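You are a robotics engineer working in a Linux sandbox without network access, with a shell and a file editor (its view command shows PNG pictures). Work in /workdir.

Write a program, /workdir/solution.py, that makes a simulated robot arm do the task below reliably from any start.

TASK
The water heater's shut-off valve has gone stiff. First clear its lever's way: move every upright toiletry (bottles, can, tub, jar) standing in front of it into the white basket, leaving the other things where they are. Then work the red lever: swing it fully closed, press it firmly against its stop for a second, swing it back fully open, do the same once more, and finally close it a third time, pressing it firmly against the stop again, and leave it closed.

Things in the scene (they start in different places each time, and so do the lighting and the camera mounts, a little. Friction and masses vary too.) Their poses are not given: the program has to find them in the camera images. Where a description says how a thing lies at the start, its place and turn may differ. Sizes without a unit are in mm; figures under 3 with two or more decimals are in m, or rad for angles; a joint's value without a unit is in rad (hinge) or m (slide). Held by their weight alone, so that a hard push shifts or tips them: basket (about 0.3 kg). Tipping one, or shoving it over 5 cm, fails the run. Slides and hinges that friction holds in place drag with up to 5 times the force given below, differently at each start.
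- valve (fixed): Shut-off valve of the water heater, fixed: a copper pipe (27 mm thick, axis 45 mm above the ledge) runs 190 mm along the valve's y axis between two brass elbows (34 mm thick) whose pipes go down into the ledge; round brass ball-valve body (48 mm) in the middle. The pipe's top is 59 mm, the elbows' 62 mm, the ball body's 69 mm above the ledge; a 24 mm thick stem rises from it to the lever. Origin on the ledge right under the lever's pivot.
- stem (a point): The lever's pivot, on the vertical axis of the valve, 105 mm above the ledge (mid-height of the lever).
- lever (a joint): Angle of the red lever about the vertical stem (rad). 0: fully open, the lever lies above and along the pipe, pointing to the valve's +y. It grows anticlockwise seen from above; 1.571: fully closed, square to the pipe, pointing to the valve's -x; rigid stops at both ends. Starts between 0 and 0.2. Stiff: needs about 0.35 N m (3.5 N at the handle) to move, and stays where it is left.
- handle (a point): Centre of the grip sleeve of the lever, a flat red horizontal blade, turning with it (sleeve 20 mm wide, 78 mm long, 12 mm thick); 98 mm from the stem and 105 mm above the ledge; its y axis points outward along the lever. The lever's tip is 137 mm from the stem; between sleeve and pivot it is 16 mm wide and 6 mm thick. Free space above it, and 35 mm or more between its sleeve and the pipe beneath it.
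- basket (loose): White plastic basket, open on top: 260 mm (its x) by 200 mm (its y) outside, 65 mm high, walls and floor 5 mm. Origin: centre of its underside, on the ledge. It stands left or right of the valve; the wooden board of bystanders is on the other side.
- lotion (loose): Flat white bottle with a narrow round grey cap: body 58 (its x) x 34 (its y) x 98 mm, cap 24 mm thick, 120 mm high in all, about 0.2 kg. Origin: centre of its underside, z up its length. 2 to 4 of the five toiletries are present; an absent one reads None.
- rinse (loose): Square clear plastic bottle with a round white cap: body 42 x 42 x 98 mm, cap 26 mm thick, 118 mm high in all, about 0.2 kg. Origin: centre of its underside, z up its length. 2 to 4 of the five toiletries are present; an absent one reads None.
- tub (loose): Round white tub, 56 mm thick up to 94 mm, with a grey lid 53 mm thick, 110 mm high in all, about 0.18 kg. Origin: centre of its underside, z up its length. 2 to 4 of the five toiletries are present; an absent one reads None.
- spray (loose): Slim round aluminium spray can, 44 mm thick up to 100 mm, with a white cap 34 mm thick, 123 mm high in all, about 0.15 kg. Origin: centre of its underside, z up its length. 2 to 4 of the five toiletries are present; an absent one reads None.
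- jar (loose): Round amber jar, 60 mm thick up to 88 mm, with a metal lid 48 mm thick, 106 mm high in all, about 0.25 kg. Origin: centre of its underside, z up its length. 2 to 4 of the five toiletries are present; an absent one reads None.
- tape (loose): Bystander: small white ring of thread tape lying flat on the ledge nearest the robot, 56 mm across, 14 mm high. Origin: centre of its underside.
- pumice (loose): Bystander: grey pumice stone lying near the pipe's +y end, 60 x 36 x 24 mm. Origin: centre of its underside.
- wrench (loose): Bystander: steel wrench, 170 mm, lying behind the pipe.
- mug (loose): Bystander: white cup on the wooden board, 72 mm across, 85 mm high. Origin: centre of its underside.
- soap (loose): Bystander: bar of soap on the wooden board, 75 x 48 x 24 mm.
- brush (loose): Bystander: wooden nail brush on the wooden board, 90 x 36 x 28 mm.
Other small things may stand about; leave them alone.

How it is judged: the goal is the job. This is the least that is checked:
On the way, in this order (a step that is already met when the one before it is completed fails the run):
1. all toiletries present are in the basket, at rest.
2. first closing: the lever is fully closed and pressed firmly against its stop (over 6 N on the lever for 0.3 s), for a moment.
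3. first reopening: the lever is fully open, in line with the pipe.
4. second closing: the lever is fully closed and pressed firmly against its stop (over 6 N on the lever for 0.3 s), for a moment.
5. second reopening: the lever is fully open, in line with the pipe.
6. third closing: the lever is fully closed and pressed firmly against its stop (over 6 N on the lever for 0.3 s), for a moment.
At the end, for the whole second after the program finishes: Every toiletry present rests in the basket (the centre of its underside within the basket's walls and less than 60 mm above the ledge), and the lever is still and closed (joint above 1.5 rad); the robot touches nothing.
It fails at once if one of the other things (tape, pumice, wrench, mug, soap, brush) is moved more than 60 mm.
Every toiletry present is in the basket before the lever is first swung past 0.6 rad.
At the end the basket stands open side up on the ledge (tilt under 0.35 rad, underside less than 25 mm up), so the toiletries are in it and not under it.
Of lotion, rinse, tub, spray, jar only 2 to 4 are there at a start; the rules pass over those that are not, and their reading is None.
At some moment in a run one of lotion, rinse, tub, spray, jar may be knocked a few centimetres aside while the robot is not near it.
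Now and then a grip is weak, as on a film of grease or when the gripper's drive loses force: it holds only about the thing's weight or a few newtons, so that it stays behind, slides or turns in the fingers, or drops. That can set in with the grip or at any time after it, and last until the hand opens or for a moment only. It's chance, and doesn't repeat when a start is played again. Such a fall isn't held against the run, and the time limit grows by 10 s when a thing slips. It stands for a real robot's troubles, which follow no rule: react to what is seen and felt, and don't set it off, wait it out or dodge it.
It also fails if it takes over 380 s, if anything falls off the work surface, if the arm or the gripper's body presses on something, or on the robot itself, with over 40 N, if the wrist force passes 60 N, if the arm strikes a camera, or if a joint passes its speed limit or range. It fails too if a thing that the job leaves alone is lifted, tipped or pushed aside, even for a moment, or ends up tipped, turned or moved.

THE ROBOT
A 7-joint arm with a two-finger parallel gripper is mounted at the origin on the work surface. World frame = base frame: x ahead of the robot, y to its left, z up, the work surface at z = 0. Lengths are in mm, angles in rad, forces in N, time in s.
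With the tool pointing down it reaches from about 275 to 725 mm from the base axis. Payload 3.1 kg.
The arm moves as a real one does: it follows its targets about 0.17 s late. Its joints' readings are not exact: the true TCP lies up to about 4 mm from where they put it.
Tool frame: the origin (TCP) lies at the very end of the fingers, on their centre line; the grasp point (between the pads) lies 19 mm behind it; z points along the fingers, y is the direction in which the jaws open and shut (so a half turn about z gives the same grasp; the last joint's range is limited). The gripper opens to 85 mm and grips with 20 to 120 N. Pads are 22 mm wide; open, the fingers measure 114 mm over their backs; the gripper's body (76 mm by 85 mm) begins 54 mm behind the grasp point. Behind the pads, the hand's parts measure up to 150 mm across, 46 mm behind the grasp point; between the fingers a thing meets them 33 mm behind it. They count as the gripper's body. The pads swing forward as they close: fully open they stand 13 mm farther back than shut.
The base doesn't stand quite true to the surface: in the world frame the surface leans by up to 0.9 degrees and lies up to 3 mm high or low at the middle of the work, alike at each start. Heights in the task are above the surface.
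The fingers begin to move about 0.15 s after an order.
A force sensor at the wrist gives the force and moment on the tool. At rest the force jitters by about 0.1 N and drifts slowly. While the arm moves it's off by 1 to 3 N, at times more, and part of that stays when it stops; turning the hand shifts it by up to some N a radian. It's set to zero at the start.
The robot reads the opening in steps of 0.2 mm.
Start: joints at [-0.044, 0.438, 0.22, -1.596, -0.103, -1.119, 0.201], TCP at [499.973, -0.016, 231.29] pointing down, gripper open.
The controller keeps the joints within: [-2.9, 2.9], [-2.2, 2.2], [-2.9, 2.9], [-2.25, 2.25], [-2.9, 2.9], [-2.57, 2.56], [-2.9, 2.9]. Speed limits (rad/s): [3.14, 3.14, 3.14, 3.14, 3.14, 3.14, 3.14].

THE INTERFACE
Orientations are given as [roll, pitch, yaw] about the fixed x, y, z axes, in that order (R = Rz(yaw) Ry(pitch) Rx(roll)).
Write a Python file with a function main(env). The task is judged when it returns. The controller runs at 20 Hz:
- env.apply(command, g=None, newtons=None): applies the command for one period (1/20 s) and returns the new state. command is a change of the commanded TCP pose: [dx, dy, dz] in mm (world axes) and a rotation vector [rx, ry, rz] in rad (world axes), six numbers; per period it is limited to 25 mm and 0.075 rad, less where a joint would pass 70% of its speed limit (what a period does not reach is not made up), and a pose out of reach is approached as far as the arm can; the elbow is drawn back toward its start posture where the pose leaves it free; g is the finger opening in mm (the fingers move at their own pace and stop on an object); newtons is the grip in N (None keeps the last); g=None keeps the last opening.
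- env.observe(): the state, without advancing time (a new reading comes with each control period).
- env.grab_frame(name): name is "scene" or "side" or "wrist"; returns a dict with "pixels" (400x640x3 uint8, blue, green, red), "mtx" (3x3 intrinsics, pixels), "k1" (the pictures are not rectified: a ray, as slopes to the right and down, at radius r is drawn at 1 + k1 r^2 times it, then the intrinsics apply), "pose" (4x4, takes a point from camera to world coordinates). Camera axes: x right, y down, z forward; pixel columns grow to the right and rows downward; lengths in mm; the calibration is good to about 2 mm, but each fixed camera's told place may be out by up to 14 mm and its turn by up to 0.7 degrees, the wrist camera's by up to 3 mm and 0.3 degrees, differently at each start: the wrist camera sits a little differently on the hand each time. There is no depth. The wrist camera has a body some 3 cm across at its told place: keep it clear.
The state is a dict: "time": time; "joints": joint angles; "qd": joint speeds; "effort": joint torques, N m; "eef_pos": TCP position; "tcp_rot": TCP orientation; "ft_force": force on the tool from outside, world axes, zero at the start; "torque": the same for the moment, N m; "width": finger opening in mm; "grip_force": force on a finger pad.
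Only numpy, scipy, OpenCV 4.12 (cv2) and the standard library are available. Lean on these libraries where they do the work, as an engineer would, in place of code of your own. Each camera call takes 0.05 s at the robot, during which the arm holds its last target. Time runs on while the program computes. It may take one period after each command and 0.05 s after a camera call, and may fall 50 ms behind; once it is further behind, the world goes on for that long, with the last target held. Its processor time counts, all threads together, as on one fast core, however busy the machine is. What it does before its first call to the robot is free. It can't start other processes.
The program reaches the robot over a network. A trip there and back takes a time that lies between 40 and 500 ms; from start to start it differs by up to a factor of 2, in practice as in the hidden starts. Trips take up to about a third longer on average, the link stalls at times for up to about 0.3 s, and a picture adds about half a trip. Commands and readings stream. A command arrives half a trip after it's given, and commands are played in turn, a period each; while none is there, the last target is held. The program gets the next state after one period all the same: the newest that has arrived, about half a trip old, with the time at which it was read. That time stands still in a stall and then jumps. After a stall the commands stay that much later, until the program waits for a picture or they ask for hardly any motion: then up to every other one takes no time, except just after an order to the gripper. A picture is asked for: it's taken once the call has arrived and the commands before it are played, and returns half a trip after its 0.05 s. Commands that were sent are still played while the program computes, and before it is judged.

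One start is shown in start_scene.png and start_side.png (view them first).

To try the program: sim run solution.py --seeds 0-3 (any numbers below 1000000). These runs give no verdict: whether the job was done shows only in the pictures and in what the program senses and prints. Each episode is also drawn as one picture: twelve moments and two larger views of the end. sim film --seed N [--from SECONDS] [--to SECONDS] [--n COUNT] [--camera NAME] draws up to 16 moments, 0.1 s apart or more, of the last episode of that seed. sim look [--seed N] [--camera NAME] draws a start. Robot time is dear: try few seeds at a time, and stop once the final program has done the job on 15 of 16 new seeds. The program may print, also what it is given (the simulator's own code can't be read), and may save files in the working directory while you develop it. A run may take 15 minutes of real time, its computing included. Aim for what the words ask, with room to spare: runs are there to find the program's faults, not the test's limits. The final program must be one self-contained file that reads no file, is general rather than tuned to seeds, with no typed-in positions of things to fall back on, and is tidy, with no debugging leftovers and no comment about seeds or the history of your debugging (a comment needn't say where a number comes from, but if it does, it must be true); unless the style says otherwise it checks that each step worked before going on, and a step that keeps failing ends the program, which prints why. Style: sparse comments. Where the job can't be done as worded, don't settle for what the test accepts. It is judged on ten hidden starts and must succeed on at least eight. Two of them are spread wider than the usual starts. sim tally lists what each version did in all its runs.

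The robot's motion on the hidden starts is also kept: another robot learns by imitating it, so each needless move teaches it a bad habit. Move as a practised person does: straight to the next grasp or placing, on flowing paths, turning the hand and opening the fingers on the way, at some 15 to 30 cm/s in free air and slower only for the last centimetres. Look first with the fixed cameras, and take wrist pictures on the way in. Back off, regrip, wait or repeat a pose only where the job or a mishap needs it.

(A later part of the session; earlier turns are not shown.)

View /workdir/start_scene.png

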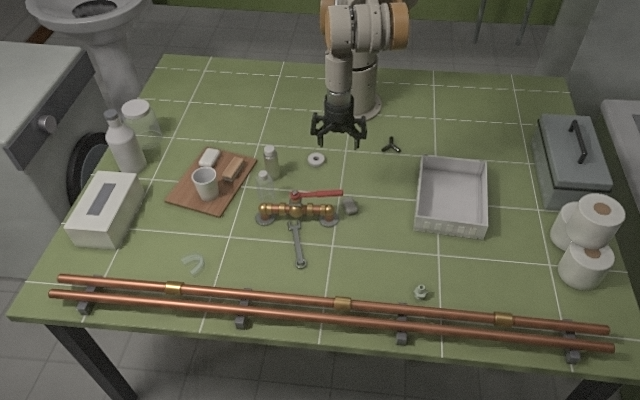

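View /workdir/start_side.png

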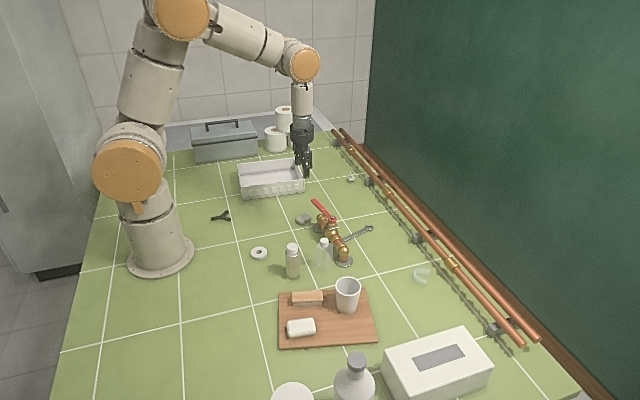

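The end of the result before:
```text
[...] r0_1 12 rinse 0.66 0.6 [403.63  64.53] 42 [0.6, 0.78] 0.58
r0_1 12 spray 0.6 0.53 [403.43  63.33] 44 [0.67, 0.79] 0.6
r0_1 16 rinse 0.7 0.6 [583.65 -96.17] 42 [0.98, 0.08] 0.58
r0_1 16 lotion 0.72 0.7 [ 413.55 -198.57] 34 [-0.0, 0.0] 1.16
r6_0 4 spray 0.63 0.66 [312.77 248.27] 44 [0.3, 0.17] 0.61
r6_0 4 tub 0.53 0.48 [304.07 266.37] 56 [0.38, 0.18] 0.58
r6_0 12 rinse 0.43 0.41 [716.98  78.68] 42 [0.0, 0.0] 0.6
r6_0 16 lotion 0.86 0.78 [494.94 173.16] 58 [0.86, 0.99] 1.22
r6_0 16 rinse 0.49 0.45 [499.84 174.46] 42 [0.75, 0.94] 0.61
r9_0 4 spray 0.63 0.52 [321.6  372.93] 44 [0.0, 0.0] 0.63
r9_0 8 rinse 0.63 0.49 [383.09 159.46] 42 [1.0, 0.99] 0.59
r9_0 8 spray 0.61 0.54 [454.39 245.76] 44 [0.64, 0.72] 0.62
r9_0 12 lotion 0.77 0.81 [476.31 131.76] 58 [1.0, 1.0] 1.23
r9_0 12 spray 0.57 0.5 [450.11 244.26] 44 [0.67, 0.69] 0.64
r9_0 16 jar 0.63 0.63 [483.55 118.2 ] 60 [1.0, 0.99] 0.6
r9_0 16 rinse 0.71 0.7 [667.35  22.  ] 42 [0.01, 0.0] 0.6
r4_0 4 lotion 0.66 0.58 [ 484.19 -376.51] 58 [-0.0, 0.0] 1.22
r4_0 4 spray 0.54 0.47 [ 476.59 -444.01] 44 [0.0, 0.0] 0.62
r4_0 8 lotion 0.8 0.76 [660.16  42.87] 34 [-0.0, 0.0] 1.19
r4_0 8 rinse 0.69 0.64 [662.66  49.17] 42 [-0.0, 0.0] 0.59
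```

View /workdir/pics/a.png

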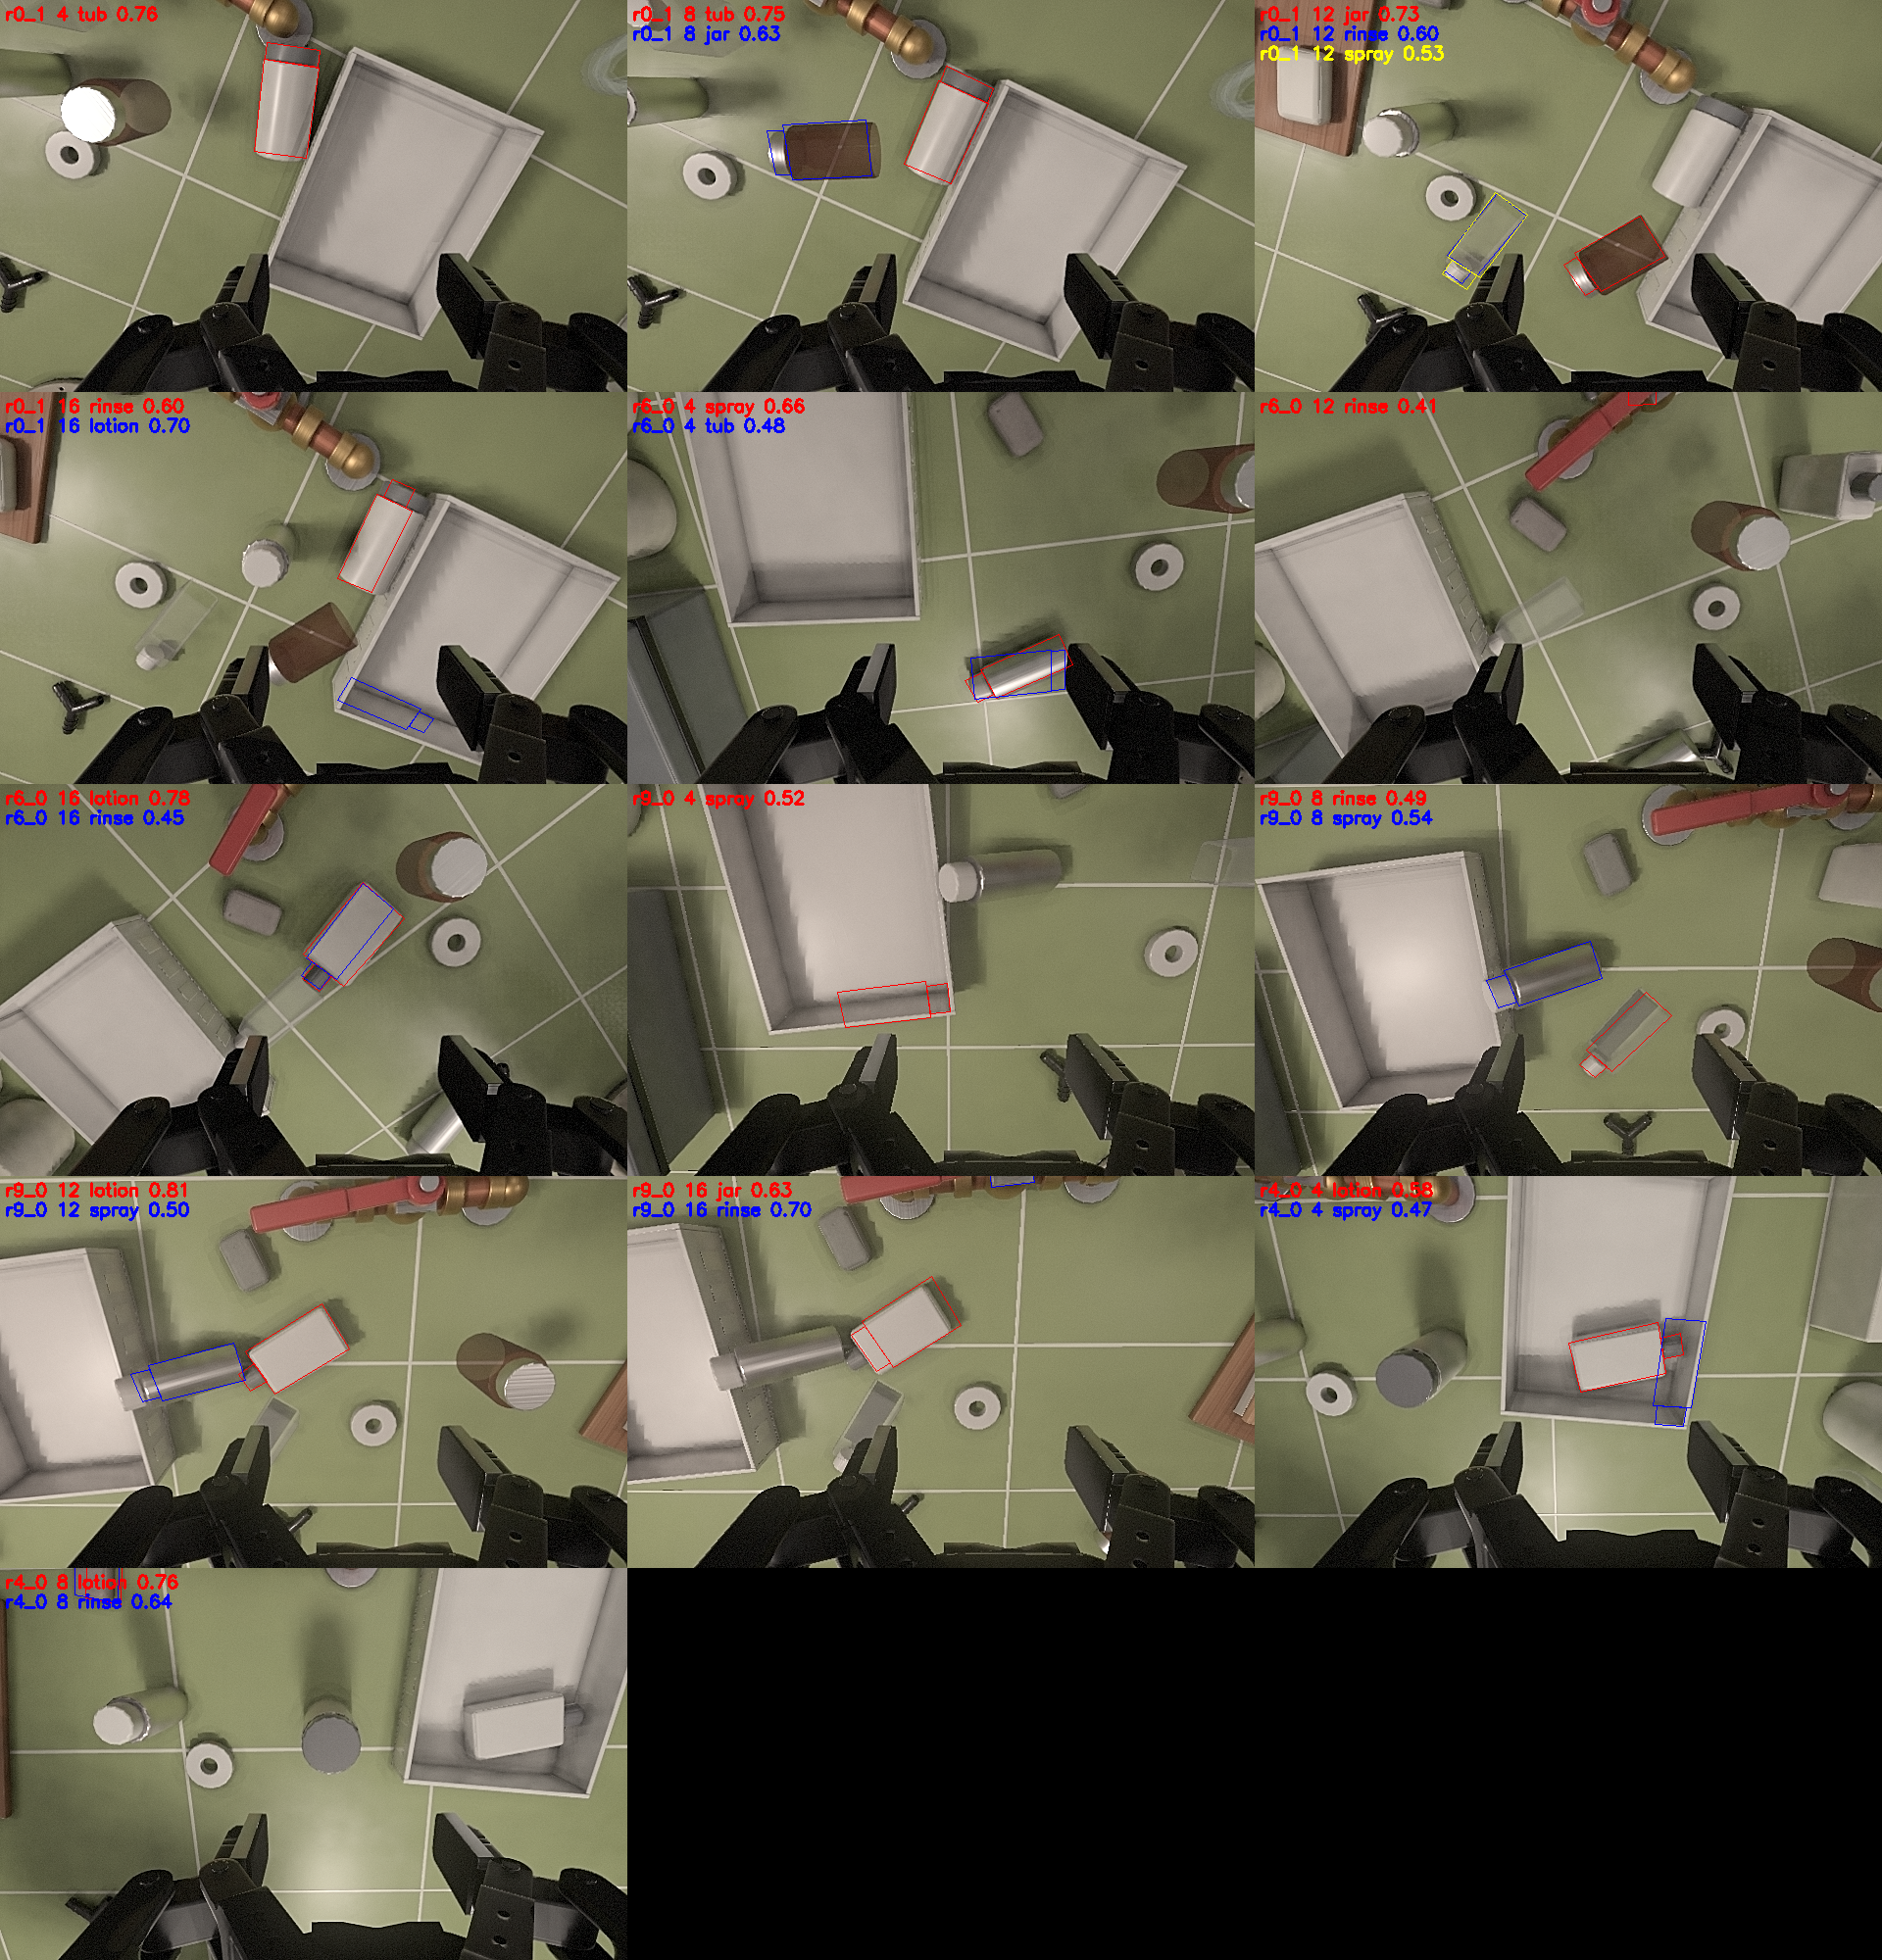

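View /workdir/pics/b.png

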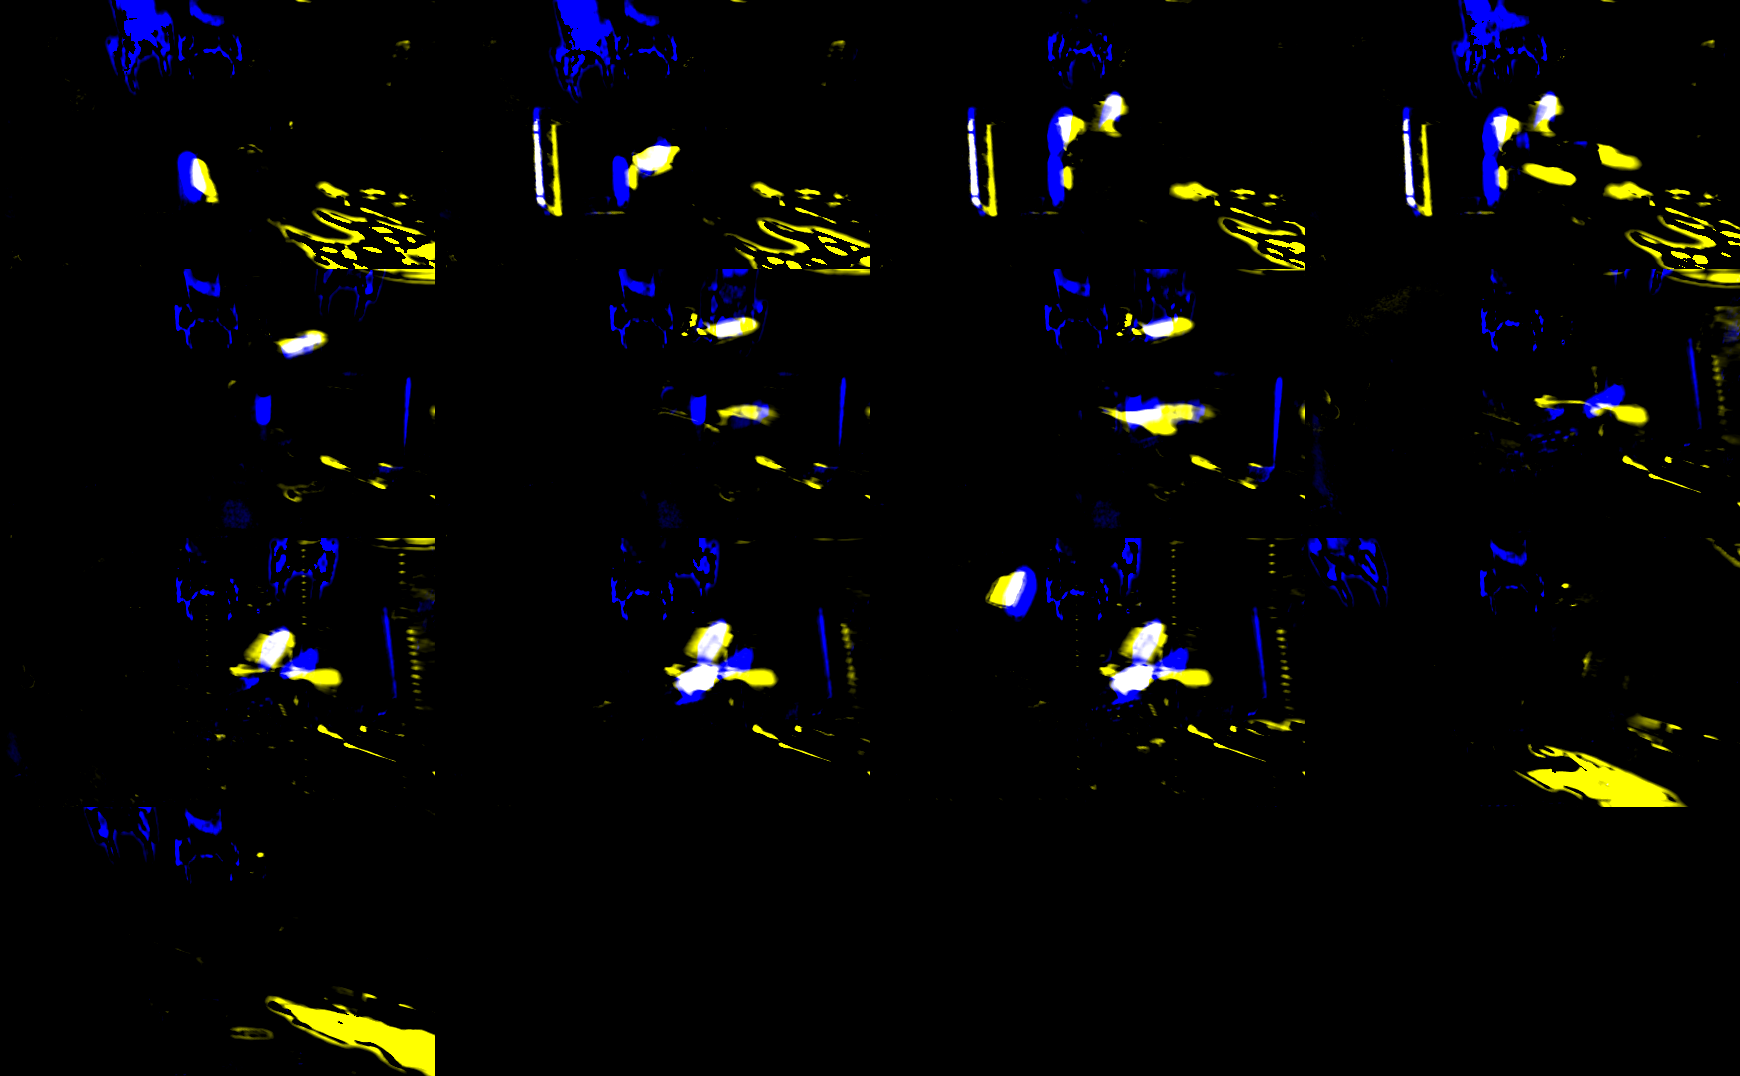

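```bash
cd /workdir; python3 - <<'E'
s=open('solution.py').read()
a=s.index('def change_map('); b=s.index('def held_slide(')
s=s[:a]+'''def change_map(before, after, grid, tcp):
    """Where something new covers the ledge in the fixed cameras, leaving out what the arm hides."""
    low, maps = 25.0, []
    for old, new in zip(before, after):
        change = np.clip((old.plane(grid, low)[0][..., 0] - new.plane(grid, low)[0][..., 0] - 0.08) * 4, 0, 1)
        for z in tcp[2] + np.arange(20, 500, 60):
            sight = grid.xy + (new.origin[:2] - grid.xy) * (z - low) / (new.origin[2] - low)
            change[gap(sight, tcp[:2]) < 85] = 0
        maps.append(grid.mean(change, [disc(22)]))
    scene, side = maps
    return 0.4 * scene + 0.15 * side + 0.45 * np.minimum(scene, side)


def fit_lying(view, kind, centre, allowed):
    """(score, middle of the body, direction of the cap, width) for this kind on its side, where allowed(xy)."""
    half = kind.shoulder / 2

    def search(grid, angles, widths):
        prior, planes = allowed(grid.xy), {}
        for across in widths:
            tall = kind.width + kind.depth - across
            layers, seen = view.plane(grid, tall * (0.55 if kind.grip == kind.width else 0.8))
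            planes[across] = [f * seen for f in edges(layers, 0.06)], grey(layers), np.clip(3 - 3 * layers[..., 0], 0, 1)

        def score(option):
            angle, across = option
            field, pale, covered = planes[across]
            body, cap = turned([box(-half, half, across / 2), box(half, kind.height - half, kind.cap / 2)], angle)
            outline = grid.outline(field, [body, cap]) + 0.1 * grid.outline(field, [cap])
            return outline * (0.4 + 0.3 * grid.mean(pale, [cap]) + 0.3 * grid.mean(covered, [body])) * prior

        best, xy, option = grid.best([(angle, across) for angle in angles for across in widths], score)
        return best, xy, *option

    _, xy, angle, across = search(Grid(centre, 170, 2.5), np.arange(0, 2 * np.pi, 0.13), {kind.width, kind.depth})
    return search(Grid(xy, 85, 1.3), np.add.outer([angle, angle + np.pi], [-0.06, -0.03, 0, 0.03, 0.06]).ravel(), [across])


'''+s[b:]
s=s.replace('''    def play(self, poses, stop=None):
        """False if stop() broke the motion off."""
        for pose in poses:
            self.step(pose)''','''    def play(self, poses, stop=None, opening=None):
        """False if stop() broke the motion off. The fingers go to `opening` once they are above everything."""
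        for pose in poses:
            if opening and pose[2] > CLEAR_Z:
                self.fingers(opening)
                opening = None
            self.step(pose)''')
s=s.replace('''speed=260.0, gentle=0.0, stop=None):
        """Flow through the points, turning on the way and slowing for the last `gentle` mm."""''','''speed=260.0, landing=(0, 0), stop=None, opening=None):
        """Flow through the points, turning on the way. `landing` is the length and speed of a slow last stretch."""''')
s=s.replace("np.where(left < gentle, 60.0, speed)), stop)","np.where(left < landing[0], landing[1], speed)), stop, opening)")
s=s.replace('HOVER_Z = 190.0\n','CLEAR_Z, HOVER_Z = 150.0, 190.0\nCARRY_SPEED = 180.0\nSOFT_LANDING = (10.0, 60.0)\n')
s=s.replace('REACH = 725.0','NEAREST, REACH = 275.0, 725.0').replace('TRIES = 4','TRIES = 6')
s=s.replace('accel=800.0, turn','accel=700.0, turn')
s=s.replace('''    @property
    def width(self):
        return self.state["width"]
''','''    @property
    def width(self):
        return self.state["width"]

    @property
    def gripping(self):
        return self.state["grip_force"] > 0.5 * GRIP_N
''')
s=s.replace('''        return self.kind.grip_z if self.axis is None else 9.0
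''','''        return self.kind.grip_z if self.axis is None else max(9.0, self.tall - 44)

    @property
    def tall(self):
        return self.kind.height if self.axis is None else self.kind.width + self.kind.depth - self.across
''')
s=s.replace('''        ends = np.outer([self.across / 2 - k.shoulder / 2 - 5, k.height - k.shoulder / 2 - self.across / 2 + 5], unit(self.axis))
        return posts(*(self.xy + ends), self.across / 2 + 2, k.width + k.depth - self.across)''','''        inset = self.across / 2 - 6
        ends = np.outer(np.array([inset, k.height - inset]) - k.shoulder / 2, unit(self.axis))
        return posts(*(self.xy + ends), self.across / 2 + 1, self.tall)''')
s=s.replace("    handled: bool = False\n","    handled: bool = False  # once gripped, it is known to be real and its kind is sure\n")
a=s.index('    def spot_toiletries(')
s=s[:a]+'''    def spot_toiletries(self, views, wrist=None):
        """Puts those that stand in front of the valve on the waiting list."""
        ahead = self.valve.pipe + np.pi / 2
        grid = Grid(self.valve.pivot + 135 * unit(ahead), (165, 215), 1.5)
        local = (grid.xy - self.valve.pivot) @ rot(ahead)
        free = (local[..., 0] > 35) & (np.abs(local[..., 1]) < 175) & (self.basket.depth_inside(grid.xy) < -15)
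        for xy in self.phantoms:
            free &= gap(grid.xy, xy) > 15
        scores = {kind: standing_score(views, wrist, grid, kind) for kind in self.unclaimed_kinds()}
        while len(self.waiting) < len(scores):
            score, xy, kind = grid.best(scores, lambda k: scores[k] * free)
            print("spot", kind.name, round(score, 2), xy.round(1))  # DBG
            if score < 0.33:
                break
            self.waiting.append(Toiletry(kind, xy))
            free &= gap(grid.xy, xy) > 50

    def unclaimed_kinds(self):
        claimed = [item.kind for item in self.waiting + self.stowed if item.handled]
        return [kind for kind in KINDS if kind not in claimed]

    def obstacles(self, but=None):
        things = [self.valve, self.basket, *self.waiting, *self.stowed]
        return np.vstack([thing.body() for thing in things if thing is not but])

    def travel(self, xy, yaw, opening, z=HOVER_Z):
        """Up out from between things, then across to above the place."""
        here = self.arm.pose
        rise = [(*here[:2], z)] if here[2] < CLEAR_Z else []
        if not self.arm.move(*rise, (*xy, z), yaw=yaw, opening=opening, stop=self.arm.bumped(30)):
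            raise Failed("the hand ran into something on its way")

    def let_go(self, opening):
        self.arm.fingers(min(opening, 85))
        self.arm.wait(0.25)

    # ------------------------------------------------------------ toiletries

    def clear_the_way(self):
        while self.waiting:
            item = max(self.waiting, key=lambda t: (t.tries > 0, self.basket.depth_inside(t.xy)))
            item.tries += 1
            if item.tries > TRIES:
                raise Failed(f"the {item.kind.name} is still outside the basket after {TRIES} tries")
            if not self.locate(item):
                self.waiting.remove(item)
                self.phantoms.append(item.xy)
            elif self.basket.depth_inside(item.xy) > 15 or (self.grasp(item) and self.stow(item)):
                self.waiting.remove(item)
                self.stowed.append(item)
            if not self.waiting:
                self.spot_toiletries(self.fixed())
        if len(self.stowed) < 2:
            raise Failed(f"only {len(self.stowed)} toiletry found, where there should be two or more")

    def locate(self, item):
        """Brings the hand above the item and updates its pose. False if there never was such a thing."""
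        _, yaw, opening = self.grasp_plan(item)
        self.travel(within_reach(item.xy), yaw, opening)
        self.view = self.wrist()
        if not (self.see_standing(item) or self.search(item)):
            return False
        for other in self.waiting:
            if other is not item and gap(other.xy, item.xy) < 150:
                self.see_standing(other, [other.kind])
        return True

    def see_standing(self, item, kinds=None):
        """Looks for the item's cap in the last wrist picture, up to a knock away from where it should be."""
        grid = Grid(item.xy, 100, 1.1)
        shift = gap(grid.xy, item.xy)
        prior = np.select([shift < 14, shift < 70], [1.0, 0.8])
        for other in self.waiting + self.stowed:
            if other is not item:
                prior *= gap(grid.xy, other.xy) > 30
        kinds = kinds or ([item.kind] if item.handled else self.unclaimed_kinds())
        score, xy, kind = grid.best(kinds, lambda k: np.nan_to_num(cap_score(self.view, grid, k)) * prior)
        print("see", item.kind.name, kind.name, round(score, 2), (xy - item.xy).round(1), round(self.arm.state["time"], 1))  # DBG
        if score < 0.46:
            return False
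        item.kind, item.xy, item.axis = kind, xy, None
        return True

    def see_lying(self, item, allowed):
        kinds = [item.kind] if item.handled else look_alikes(item.kind)
        fits = {kind: fit_lying(self.view, kind, item.xy, allowed) for kind in kinds}
        kind = max(fits, key=lambda k: fits[k][0])
        print("lying", kind.name, fits[kind])  # DBG
        if fits[kind][0] < 0.38:
            return False
        item.kind, (_, item.xy, item.axis, item.across) = kind, fits[kind]
        return True

    def search(self, item):
        """Finds an item that has fallen or been knocked away: first on the ledge, then in the basket."""
        print(f"Searching for the {item.kind.name}.")
        lost_at, dead_ends = item.xy, []
        grid = Grid((REACH / 2 + 80, 0), (REACH / 2 + 20, REACH), 4)
        for _ in range(8):
            views = self.fixed()
            self.refit_basket(views)
            open_ledge = self.basket.depth_inside(grid.xy) < -12
            for xy in dead_ends + [other.xy for other in self.waiting if other is not item]:
                open_ledge &= gap(grid.xy, xy) > 50
            change = change_map(self.first_views, views, grid, self.arm.tcp)
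            score, lead = grid.peak(change * open_ledge * (1 - gap(grid.xy, lost_at) / 1500))
            print("lead", round(score, 2), lead)  # DBG
            if score < 0.15:
                break
            item.xy = lead
            self.travel(within_reach(lead), self.easy_yaw(self.arm.pose[3], lead), 85)
            self.view = self.wrist()
            if self.see_standing(item):
                return True

            def near(xy):
                return (gap(xy, item.xy) < 85) & (self.basket.depth_inside(xy) < 0)

            if not self.see_lying(item, near):
                dead_ends.append(lead)
                continue
            seen_at, self.view = item.xy, self.wrist()
            if self.see_lying(item, near) and gap(item.xy, seen_at) < 5:
                return True
        item.xy = lost_at
        if not item.handled:
            return False
        item.xy = self.basket.centre
        self.travel(within_reach(item.xy), self.easy_yaw(self.basket.yaw, item.xy), 85, z=HOVER_Z + 50)
        self.view = self.wrist()
        if self.see_standing(item, spread=120) or self.see_lying(item, lambda xy: self.basket.depth_inside(xy) > 28):
            return True
        raise Failed(f"the {item.kind.name} fell and can't be found")

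    def refit_basket(self, views):
        angles = self.basket.yaw + np.arange(-0.12, 0.121, 0.02)
        _, centre, yaw = fit_basket(views, Grid(self.basket.centre, 190, 2), angles)
        print("basket", centre - self.basket.centre, yaw - self.basket.yaw)  # DBG
        if gap(centre, self.basket.centre) < 50:
            self.basket = Basket(centre, yaw)

    def easy_yaw(self, yaw, xy):
        """Of the two yaws that give this grasp, the one nearer the present, as far as the last joint allows."""
        yaw = self.arm.pose[3] + wrap(yaw - self.arm.pose[3], np.pi)
        return yaw if abs(yaw - bearing(xy)) < YAW_RANGE else bearing(xy) + wrap(yaw - bearing(xy), np.pi)

    def grasp_plan(self, item):
        """(place, yaw, opening) that leave room for the fingers and need little turning."""
        obstacles, now = self.obstacles(but=item), self.arm.pose[3]
        if item.axis is None:
            opening = max(k.grip for k in look_alikes(item.kind)) + 22
            yaws = now + np.arange(-40, 41) * 0.1
            plans = [(item.xy, yaw, opening) for yaw in yaws if abs(yaw - bearing(item.xy)) < YAW_RANGE]
        else:
            yaw = self.easy_yaw(item.axis, item.xy)
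            plans = [(item.xy + along * unit(item.axis), yaw, min(item.across + play, 85))
                     for along in (0, 14, -14, 28, -28) for play in (24, 14)]

        def merit(plan):
            xy, yaw, opening = plan
            room = min(clearance(hand(opening, item.grip_z), xy, yaw, obstacles)[0], 14)
            if item.axis is None:
                return room - 4 * abs(yaw - now) - 2 * abs(wrap(yaw - self.basket.yaw, np.pi))
            tips = [xy + side * (opening / 2 + 7) * unit(yaw + np.pi / 2) for side in (1, -1)]
            bare = min(np.clip(self.view.plane(Grid(tip, 9, 3), 10)[0][..., 0], 0, 0.7).mean() for tip in tips)
            return room + 25 * bare + 0.2 * opening - 0.1 * gap(xy, item.xy)

        return max(plans, key=merit)

    def grasp(self, item):
        arm = self.arm
        xy, yaw, opening = self.grasp_plan(item)
        if gap(within_reach(xy), xy) > 45:
            raise Failed(f"the {item.kind.name} is out of reach")
        arm.fingers(opening)
        standing = item.axis is None
        above = [(*xy, item.tall + 35)] if standing else [(*xy, CLEAR_Z), (*xy, BASKET_TOP + 15)]
        landing = SOFT_LANDING if standing else (BASKET_TOP + 15 - item.grip_z, 20.0)
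        if not arm.move(*above, (*xy, item.grip_z), yaw=yaw, landing=landing, stop=arm.bumped(12 if standing else 6)):
            print("bump", arm.tcp.round(), arm.force.round(1))  # DBG
            arm.move((*xy, arm.tcp[2] + 3))
            if arm.pose[2] > item.grip_z + (8 if standing else 40):
                return False
        arm.fingers(0)
        arm.wait(1.5, lambda: arm.gripping or arm.width < item.grip - 14)
        arm.wait(PERIOD)
        if standing and not item.handled:
            item.kind = min(look_alikes(item.kind), key=lambda k: abs(k.grip - PAD_GIVE - arm.width))
        print("grip", item.kind.name, round(arm.width, 1), round(arm.state["grip_force"], 1), arm.force.round(1), (arm.tcp - arm.pose[:3]).round(1))  # DBG
        if abs(item.grip - arm.width) > (5 if standing else 9):
            self.let_go(opening)
            return False
        item.handled = True
        return True

    def free_slot(self, item):
        """(place, yaw, extra height) for the hand: clear of walls and other things, far side first, in easy reach."""
        arm, basket = self.arm, self.basket
        local = Grid((0, 0), BASKET_HALF - 37, 7).xy.reshape(-1, 2)
        places = local @ rot(basket.yaw).T + basket.centre
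        load = item.body()
        load[:, :2] = (load[:, :2] - (item.xy if item.axis is None else arm.pose[:2])) @ rot(arm.pose[3])
        load[:, 3] = 0
        obstacles = np.vstack([thing.body() for thing in (basket, *self.stowed)])
        siting = (0.02 * gap(places, item.xy) + 0.03 * np.abs(local).sum(axis=1)
                  - 0.3 * (gap(places, 0) - REACH + 35).clip(0))
        yaws = [arm.pose[3], *(basket.yaw + np.arange(-4, 5) * np.pi / 4)]
        options = []
        for raised in (0,) if item.axis is None else (0, 30, 60):
            movers = np.vstack([load, hand(item.grip + RELEASE_PLAY, item.grip_z + BASKET_WALL + raised)])
            for yaw in (y for y in yaws if abs(y - bearing(basket.centre)) < YAW_RANGE):
                room = clearance(movers, places, yaw, obstacles)
                merit = np.minimum(room, 15) + siting - 2 * abs(yaw - arm.pose[3]) - 0.15 * raised
                best = merit.argmax()
                options.append((merit[best], room[best], places[best], yaw, raised))
        _, room, *slot = max(options, key=lambda option: option[0])
        print("slot", slot, round(room, 1))  # DBG
        if room < -3:
            raise Failed(f"there is no room for the {item.kind.name} in the basket")
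        return slot

    def carry_height(self, item, place):
        """The TCP height at which the load passes over everything on its way, with some room to slide."""
        obstacles = self.obstacles(but=item)
        track = np.linspace(self.arm.pose[:2], place, 40)[:, None]
        reach = item.kind.reach + 12 if item.axis is None else 100
        passed = gap(track, obstacles[:, :2]).min(axis=0) < obstacles[:, 2] + reach
        return item.grip_z + obstacles[passed, 3].max(initial=BASKET_TOP) + 30

    def stow(self, item):
        """Carries the gripped item into the basket. False if the grip gave way, with item.xy where to look for it."""
        arm = self.arm
        start, held = arm.pose.copy(), arm.width
        place, yaw, raised = self.free_slot(item)
        carry_z = self.carry_height(item, place)
        floor_z = start[2] + BASKET_WALL + raised
        look_z = min(floor_z + 50, carry_z)

        def lifting():
            return gap(arm.pose[:2], start[:2]) < 15

        def lost():
            return arm.width < min(item.kind.cap, held) - 7

        def slipping():
            return arm.width < held - 6 or (lifting() and not arm.gripping)

        while not arm.move((*arm.pose[:2], carry_z), (*place, carry_z), (*place, look_z),
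                           yaw=yaw, speed=CARRY_SPEED, stop=slipping):
            slipped_at = arm.tcp[:2]
            print("slip", round(arm.state["time"], 1), arm.tcp.round(), round(arm.width, 1), round(arm.state["grip_force"], 1), "lift", lifting())  # DBG
            arm.wait(0.4, lost)
            if lost() or (lifting() and not arm.gripping):
                print(f"The {item.kind.name} slipped out of the grip.")
                if not lost():
                    arm.move(start[:3] + [0, 0, 3], speed=100.0, stop=arm.bumped(8))
                self.let_go(held + RELEASE_PLAY)
                item.xy = slipped_at
                return False
            held, carry_z = arm.width, max(carry_z + 15, arm.pose[2])

        self.lower(item, place, floor_z)
        dropped = lost()
        self.let_go(held + RELEASE_PLAY)
        arm.resync()
        if item.axis is None:
            item.xy = place
        else:
            item.xy, item.axis = place + rot(yaw - start[3]) @ (item.xy - start[:2]), item.axis + yaw - start[3]
        return not dropped

    def lower(self, item, place, floor_z):
        """Stops just short of the floor, because the arm is too stiff and too late to land on it softly."""
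        arm = self.arm
        if item.axis is None:
            score, slide = held_slide(View(self.env.grab_frame("wrist"), pose=self.camera_on_hand), item.kind)
            print("slide", item.kind.name, round(score, 2), slide, round(arm.width, 1))  # DBG
            arm.move((*place, floor_z + 5 + (slide if slide > 3 else 0)), landing=SOFT_LANDING, stop=arm.bumped())
        elif not arm.move((*place, floor_z + 5), speed=15.0, stop=arm.bumped(4)):
            arm.move((*place, arm.tcp[2] + 1))
        arm.wait(0.1)

    # ------------------------------------------------------------ lever

    def work_the_lever(self):
        self.drag = 0.0
        self.straddle_lever()
        closed, stop = self.stroke(CLOSE, self.valve.pipe + np.pi / 2 + 0.05)
        opened = stop - np.pi / 2 - 0.06
        for _ in range(2):
            opened, _ = self.stroke(OPEN, opened)
            closed, _ = self.stroke(CLOSE, closed)
        self.let_go(FORK_OPEN)
        self.arm.move((*self.arm.pose[:2], HOVER_Z))

    def straddle_lever(self):
        """The fingers leave the sleeve a little play, so that an error in the pivot can't jam the swing."""
        arm, valve = self.arm, self.valve
        self.travel(valve.pivot + 85 * unit(valve.lever), valve.lever - np.pi, FORK_OPEN)
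        view, middle = self.wrist(), valve.pivot + 50 * unit(valve.lever)
        _, _, lever = fit_lever([view], Grid(middle, 130, 2.5), valve.lever + np.arange(-0.5, 0.51, 0.05))
        score, pivot, lever = fit_lever([view], Grid(middle, 130, 1.0), lever + np.arange(-0.04, 0.041, 0.01))
        print("lever", round(score, 2), pivot - valve.pivot, round(lever - valve.lever, 3), round(lever - valve.pipe, 3))  # DBG
        if score < 0.3 or gap(pivot, valve.pivot) > 30:
            raise Failed("the wrist camera doesn't show the lever where it was seen")
        valve.pivot, valve.lever = pivot, lever
        *xy, z, yaw = valve.fork_pose(lever)
        if not arm.move((*xy, CLEAR_Z), (*xy, z), yaw=yaw, landing=SOFT_LANDING, stop=arm.bumped()):
            arm.move((*xy, HOVER_Z))
            raise Failed("a finger landed on the lever")
        self.free_force = arm.force
        arm.fingers(FORK_GAP, FORK_N)
        arm.wait(0.25)

    def stroke(self, way, aim):
        """(commanded angle, measured angle) of the hand once it has pushed the lever against a stop."""
        for _ in range(3):
            angles = self.swing_and_press(way, aim)
            if angles:
                return angles
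            print(f"The lever wasn't felt at its {way.name} stop; taking hold of it again.")
            self.valve.lever = self.hand_angle()
            self.let_go(max(self.arm.width + 10, FORK_OPEN))
            self.straddle_lever()
        raise Failed(f"the lever can't be pressed against its {way.name} stop")

    def hand_angle(self):
        return self.valve.pipe + wrap(bearing(self.arm.tcp[:2] - self.valve.pivot) - self.valve.pipe)

    def swing_and_press(self, way, aim):
        arm, valve = self.arm, self.valve
        angles, pushes = [], []

        def feel():
            """Notes the hand's angle and its push along the swing. True if something is amiss."""
            angles.append(self.hand_angle())
            force = arm.force - self.free_force
            pushes.append(-way.sense * force[:2] @ unit(angles[-1] + np.pi / 2))
            return arm.width > FORK_GAP + 8 and len(angles) > 6 or np.linalg.norm(force) > 50

        arc = np.array([valve.fork_pose(a) for a in np.linspace(arm.pose[3] + np.pi, aim, 120)])
        if not arm.play(timed(arc, 150.0, accel=500.0), feel):
            return None
        swinging = np.array(pushes[1:])[way.sense * np.diff(angles) > 0.02]
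        if len(swinging) > 3:
            self.drag = np.median(swinging[-10:])

        stop, firm = valve.pipe + way.stop, 0
        for tick in range(200):
            if tick > 5:
                aim += way.sense * np.clip(2.5e-4 * (self.drag + way.newtons - pushes[-1]), -0.005, 0.005)
            arm.step(valve.fork_pose(aim))
            if feel() or way.sense * (angles[-1] - stop) > 0.2:
                return None
            stalled = np.ptp(angles[-4:]) < 0.004
            firm = firm + 1 if stalled and pushes[-1] > self.drag + 0.65 * way.newtons else 0
            if firm * PERIOD >= way.seconds:
                print(way.name, "drag %.1f n %d F %.1f |F| %.1f at %.3f cmd %.3f w %.1f t %.1f" % (self.drag, tick, pushes[-1], gap(arm.force, 0), angles[-1] - stop, aim - stop, arm.width, arm.state["time"]))  # DBG
                return (aim, angles[-1]) if abs(angles[-1] - stop) < 0.13 else None
        return None


def main(env):
    try:
        job = Job(env)
        job.clear_the_way()
        job.work_the_lever()
        print(f"Done: {len(job.stowed)} toiletries are in the basket and the valve is closed.")
    except Failed as why:
        print("Stopped:", why)
'''
s=s.replace('''    def see_standing(self, item, kinds=None):''','''    def see_standing(self, item, kinds=None, spread=70):''').replace("grid = Grid(item.xy, 100, 1.1)","grid = Grid(item.xy, spread + 30, 1.1)").replace("shift < 70]","shift < spread]")
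s=s.replace('''FORK_RADIUS, FORK_Z, FORK_GAP = 100.0, 90.0, 24.0
PRESS_N = 14.0
''','''PAD_GIVE, RELEASE_PLAY = 1.0, 16.0
YAW_RANGE = 2.0  # either side of the direction in which the arm reaches
FORK_RADIUS, FORK_Z, FORK_OPEN, FORK_GAP, FORK_N = 100.0, 90.0, 48.0, 24.0, 60.0
''').replace('''TRIES = 6
''','''TRIES = 6

# A stroke ends by pushing `newtons` harder than the lever's drag for `seconds`.
Way = namedtuple("Way", "name sense stop newtons seconds")
CLOSE = Way("closed", 1, np.pi / 2, 14.0, 1.0)
OPEN = Way("open", -1, 0.0, 6.0, 0.1)
''')
s=s.replace('''def look_alikes(''','''def within_reach(xy):
    return unit(bearing(xy)) * np.clip(gap(xy, 0), NEAREST, REACH)


def look_alikes(''')
s=s.replace('within_reach = Grid(','work_area = Grid(').replace('fit_lever(views, within_reach,','fit_lever(views, work_area,')
s=s.replace('''        print("survey", self.valve, self.basket, score)''','''        print("survey", self.valve.pivot.round(), round(self.valve.pipe - 1.571, 2), centre.round(), round(yaw, 2), round(score, 2))  # DBG''')
open('solution.py','w').write(s)
E
./go.sh 0-5
```

```text
seed 0: ran (55.48 s, 0.95 s of it while the program computed)
  peaks (forces smoothed over 0.04 s; joint_speed as a share of its limit): {'wrist_N': 38.1, 'joint_speed': 0.46}
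  printed:
    spot rinse 0.72 [576.7 155.2]
    spot tub 0.7 [482.2 -17.3]
    spot jar 0.68 [504.7  68.2]
    spot spray 0.66 [492.7 171.7]
    spot lotion 0.22 [360.7 -87.8]
    survey [660.  52.] -0.12 [ 535. -219.] 0.07 1.85
    see tub tub 0.81 [0. 0.] 2.4
    see jar jar 0.81 [0. 0.] 2.4
    grip tub 55.2 22.4 [0.6 0.6 8.3] [ 0.4 -0.8  0.8]
    slot [array([ 614.99, -262.49]), np.float64(0.4), 0] 17.5
    slide tub 0.65 2.0 55.2
    see jar jar 0.84 [0. 0.] 10.2
    see rinse rinse 0.89 [0. 0.] 10.2
    see spray spray 0.77 [-1.1 -1.1] 10.2
    grip jar 58.9 23.4 [-1.2  1.  11.6] [ 0.5 -0.1  0.9]
    slot [array([ 461.37, -273.27]), np.float64(0.4), 0] 15.5
    slide jar 0.72 4.0 58.9
    see rinse rinse 0.86 [ 0.  -1.1] 18.7
    see spray spray 0.09 [  8.8 -31.9] 18.7
    grip rinse 24.9 20.2 [-0.4  0.1  3.8] [0.9 0.2 1. ]
    slot [array([ 454.51, -175.51]), np.float64(0.4), 0] 15.5
    slide rinse 0.66 -2.0 24.9
    see spray spray 0.7 [1.1 1.1] 26.6
    grip spray 43.1 21.5 [-0.1 -0.1  6.8] [0.9 0.1 1. ]
    slot [array([ 614.63, -157.26]), np.float64(0.4), 0] 16.7
    slide spray 0.66 0.0 43.1
    spot lotion 0.22 [360.7 -87.8]
    lever 0.99 [1.99 7.75] 0.03 0.05
    closed drag 10.7 n 44 F 24.4 |F| 29.1 at 0.051 cmd 0.115 w 24.0 t 41.4
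    open drag 10.2 n 17 F 15.2 |F| 20.4 at 0.013 cmd -0.023 w 24.0 t 44.0
    closed drag 10.2 n 27 F 25.0 |F| 34.0 at 0.050 cmd 0.114 w 24.0 t 47.2
    open drag 10.6 n 11 F 17.7 |F| 21.7 at 0.012 cmd -0.031 w 24.0 t 49.5
    closed drag 10.4 n 30 F 26.4 |F| 35.6 at 0.050 cmd 0.117 w 24.0 t 52.8
    Done: 4 toiletries are in the basket and the valve is closed.
    r0_2.pkl
seed 1: ran (47.78 s, 0.99 s of it while the program computed)
  peaks (forces smoothed over 0.04 s; joint_speed as a share of its limit): {'wrist_N': 36.58, 'joint_speed': 0.43}
  printed:
    spot lotion 0.67 [543.  190.5]
    spot jar 0.52 [585.   16.5]
    spot lotion 0.49 [453.  178.5]
    spot lotion 0.24 [565.5 282. ]
    survey [642. 124.] 0.22 [ 435. -254.] -0.03 1.71
    see jar jar 0.76 [1.1 1.1] 2.4
    grip jar 59.2 23.4 [-0.7 -0.   8.7] [ 0.9 -0.1  1.2]
    slot [array([ 356.31, -300.67]), np.float64(0.0), 0] 15.5
    slide jar 0.73 2.0 59.2
    see lotion lotion 0.73 [0.  1.1] 11.2
    see lotion lotion 0.74 [0.  2.2] 11.2
    grip lotion 22.8 21.7 [-0.7 -0.3  4.9] [ 0.6 -0.8  0.8]
    slot [array([ 503.46, -298.08]), np.float64(0.0), 0] 18.5
    slide lotion 0.68 4.0 22.8
    see lotion rinse 0.86 [0. 0.] 20.1
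    grip rinse 24.9 21.6 [-0.2 -0.4  3.3] [ 0.7 -0.2  0.9]
    slot [array([ 359.25, -202.71]), np.float64(0.0), 0] 15.5
    slide rinse 0.69 0.0 24.9
    spot spray 0.33 [508.5  97.5]
    lever 0.99 [5.09 5.79] 0.02 0.02
    closed drag 10.7 n 40 F 24.5 |F| 27.6 at 0.038 cmd 0.101 w 24.0 t 34.8
    open drag 9.3 n 8 F 15.4 |F| 22.6 at 0.028 cmd -0.024 w 24.0 t 37.0
    closed drag 11.7 n 27 F 25.3 |F| 35.2 at 0.037 cmd 0.107 w 24.0 t 40.0
    open drag 9.0 n 8 F 16.2 |F| 23.9 at 0.028 cmd -0.026 w 24.0 t 42.2
    closed drag 10.6 n 26 F 24.7 |F| 35.0 at 0.037 cmd 0.104 w 24.0 t 45.3
    Done: 3 toiletries are in the basket and the valve is closed.
    r1_1.pkl
seed 2: ran (48.78 s, 1.04 s of it while the program computed)
  peaks (forces smoothed over 0.04 s; joint_speed as a share of its limit): {'wrist_N': 37.84, 'joint_speed': 0.47}
  printed:
    spot rinse 0.69 [512.5  81. ]
    spot tub 0.64 [595.   58.5]
    spot spray 0.61 [ 469.  -100.5]
    spot lotion 0.22 [ 367.  -151.5]
    survey [664. -40.] -0.22 [ 492. -301.] -0.13 1.9
    see spray spray 0.82 [-1.1 -1.1] 2.6
    grip spray 43.1 21.1 [-0.2  0.   3.9] [ 0.7 -0.2  0.8]
    slot [array([ 567.78, -367.42]), np.float64(0.0), 0] 16.7
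    slide spray 0.74 4.0 43.1
    see tub tub 0.83 [3.3 0. ] 10.6
    see rinse rinse 0.74 [0.  2.2] 10.6
    grip tub 55.2 21.7 [-0.  -0.8 -0.4] [ 0.8 -0.1  1. ]
    slot [array([ 409.05, -339.6 ]), np.float64(0.0), 0] 17.5
    slide tub 0.55 0.0 55.2
    see rinse rinse 0.8 [0. 0.] 19.6
    grip rinse 24.9 20.8 [-0.7 -0.1  4.9] [ 0.6 -0.4  0.8]
    slot [array([ 574.45, -262.4 ]), np.float64(0.0), 0] 15.5
    slide rinse 0.73 2.0 24.9
    spot lotion 0.25 [ 583. -186.]
    lever 0.98 [-1.03  1.36] -0.01 0.05
    closed drag 10.0 n 46 F 24.3 |F| 27.4 at 0.055 cmd 0.119 w 24.0 t 34.0
    open drag 9.5 n 31 F 14.6 |F| 18.6 at 0.001 cmd -0.045 w 24.0 t 37.3
    closed drag 10.3 n 28 F 26.5 |F| 35.7 at 0.054 cmd 0.121 w 24.0 t 40.5
    open drag 9.6 n 12 F 17.8 |F| 22.7 at 0.000 cmd -0.053 w 24.0 t 42.9
    closed drag 10.6 n 29 F 26.7 |F| 36.0 at 0.054 cmd 0.122 w 24.0 t 46.1
    Done: 3 toiletries are in the basket and the valve is closed.
    r2_1.pkl
seed 3: ran (41.6 s, 1.05 s of it while the program computed)
  peaks (forces smoothed over 0.04 s; joint_speed as a share of its limit): {'wrist_N': 28.37, 'joint_speed': 0.4}
  printed:
    spot jar 0.7 [552.2  74.8]
    spot spray 0.42 [646.7 -88.7]
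    spot lotion 0.22 [ 381.2 -244.7]
    survey [668.  30.] 0.45 [ 480. -436.] -0.09 1.8
    see spray lotion 0.67 [-4.4  0. ] 2.7
    grip lotion 23.1 21.7 [-0.4 -0.4  2.9] [ 0.5 -0.5  1. ]
    slot [array([ 406.26, -471.54]), np.float64(0.0), 0] 18.5
    slide lotion 0.58 2.0 23.1
    see jar jar 0.89 [-1.1  1.1] 11.8
    grip jar 59.2 23.8 [-0.4  0.4 12.1] [ 0.9 -0.5  1.1]
    slot [array([ 489.29, -486.06]), np.float64(0.0), 0] 15.7
    slide jar 0.71 2.0 58.9
    spot spray 0.32 [517.7  -7.7]
    lever 0.99 [-1.97  1.88] -0.02 0.03
    closed drag 9.2 n 34 F 23.2 |F| 23.7 at 0.015 cmd 0.079 w 24.0 t 27.7
    open drag 11.7 n 20 F 16.0 |F| 20.2 at -0.015 cmd -0.064 w 24.0 t 30.5
    closed drag 8.9 n 27 F 22.8 |F| 23.3 at 0.015 cmd 0.078 w 24.0 t 33.6
    open drag 11.3 n 10 F 17.6 |F| 21.4 at -0.016 cmd -0.070 w 24.0 t 35.9
    closed drag 9.4 n 27 F 23.5 |F| 23.9 at 0.015 cmd 0.081 w 24.0 t 39.1
    Done: 2 toiletries are in the basket and the valve is closed.
    r3_2.pkl
seed 4: ran (44.28 s, 1.03 s of it while the program computed)
  peaks (forces smoothed over 0.04 s; joint_speed as a share of its limit): {'wrist_N': 37.38, 'joint_speed': 0.48}
  printed:
    spot spray 0.68 [507.6  11.3]
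    spot tub 0.65 [ 486.6 -170.2]
    spot rinse 0.44 [ 582.6 -197.2]
    spot jar 0.25 [608.1 -50.2]
    survey [ 664. -108.] -0.14 [ 559. -362.] -0.09 1.81
    see rinse lotion 0.69 [ 2.2 11. ] 2.9
    see tub tub 0.14 [-1.1 -2.2] 2.9
    grip lotion 23.1 21.0 [1.1 0.8 3.2] [ 0.2 -0.4  0.5]
    slot [array([ 485.26, -397.54]), np.float64(0.0), 0] 18.5
    slide lotion 0.78 4.0 23.1
    see tub tub 0.77 [-1.1 -3.3] 10.0
    grip tub 55.2 22.7 [0.8 0.3 9.9] [ 0.5 -0.3  0.8]
    slot [array([ 611.96, -317.6 ]), np.float64(0.0), 0] 17.5
    slide tub 0.54 8.0 55.2
    see spray spray 0.58 [ 0.  -1.1] 17.1
    grip spray 43.1 21.4 [-0.1  1.6  8.8] [ 0.5 -0.   0.9]
    slot [array([ 480.12, -298.68]), np.float64(0.0), 0] 16.7
    slide spray 0.78 4.0 43.1
    spot rinse 0.28 [563.1 -18.7]
    lever 0.98 [5.99 6.75] 0.09 0.13
    closed drag 9.3 n 40 F 23.2 |F| 30.2 at 0.030 cmd 0.101 w 24.0 t 30.9
    open drag 11.3 n 10 F 18.0 |F| 25.2 at 0.011 cmd -0.037 w 24.0 t 33.2
    closed drag 8.8 n 27 F 23.6 |F| 35.3 at 0.030 cmd 0.102 w 24.0 t 36.3
    open drag 10.8 n 9 F 17.5 |F| 24.3 at 0.011 cmd -0.040 w 24.0 t 38.6
    closed drag 8.8 n 27 F 23.5 |F| 36.0 at 0.029 cmd 0.103 w 24.0 t 41.7
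    Done: 3 toiletries are in the basket and the valve is closed.
    r4_1.pkl
seed 5: ran (41.69 s, 1.18 s of it while the program computed)
  peaks (forces smoothed over 0.04 s; joint_speed as a share of its limit): {'wrist_N': 36.09, 'joint_speed': 0.46}
  printed:
    spot rinse 0.74 [526.3 -98.7]
    spot lotion 0.43 [440.8 -19.2]
    spot jar 0.33 [ 323.8 -103.2]
    spot lotion 0.22 [ 301.3 -217.2]
    survey [600.   4.] 0.15 [462. 380.] -0.15 1.84
    see lotion lotion 0.68 [0. 0.] 2.3
    see rinse rinse 0.81 [0. 0.] 2.3
    see jar jar 0.02 [37.4 31.9] 2.3
    grip lotion 22.8 21.4 [-0.7 -0.1  6.5] [ 0.5 -0.   0.8]
    slot [array([398.81, 431.99]), np.float64(0.0), 0] 18.5
    slide lotion 0.6 4.0 22.8
    see rinse rinse 0.86 [ 0.  -1.1] 11.3
    grip rinse 24.9 20.3 [0.3 0.9 5.7] [ 0.6 -0.6  0.9]
    slot [array([545.21, 416.94]), np.float64(0.0), 0] 15.5
    slide rinse 0.7 4.0 24.9
    see jar spray 0.02 [-1.1 61.6] 21.2
    Searching for the jar.
    basket [2. 0.] 0.020000000000000018
    lead 0.09 [  78.5 -224. ]
    spot tub 0.22 [ 301.3 -217.2]
    lever 0.98 [-6.85 -3.68] -0.02 0.09
    closed drag 6.9 n 25 F 21.3 |F| 29.7 at -0.018 cmd 0.029 w 24.0 t 28.9
    open drag 7.5 n 7 F 16.4 |F| 21.6 at -0.016 cmd -0.078 w 24.0 t 31.0
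    closed drag 7.0 n 26 F 21.3 |F| 28.0 at -0.018 cmd 0.029 w 24.0 t 34.0
    open drag 7.5 n 7 F 16.2 |F| 21.5 at -0.016 cmd -0.078 w 24.0 t 36.1
    closed drag 6.4 n 26 F 20.7 |F| 27.9 at -0.018 cmd 0.028 w 24.0 t 39.2
    Done: 2 toiletries are in the basket and the valve is closed.
    r5_0.pkl
seed 0 drawn, picture: /workdir/pics/film_30_0.png
seed 1 drawn, picture: /workdir/pics/film_30_1.png
seed 2 drawn, picture: /workdir/pics/film_30_2.png
seed 3 drawn, picture: /workdir/pics/film_30_3.png
seed 4 drawn, picture: /workdir/pics/film_30_4.png
seed 5 drawn, picture: /workdir/pics/film_30_5.png
6 run
```

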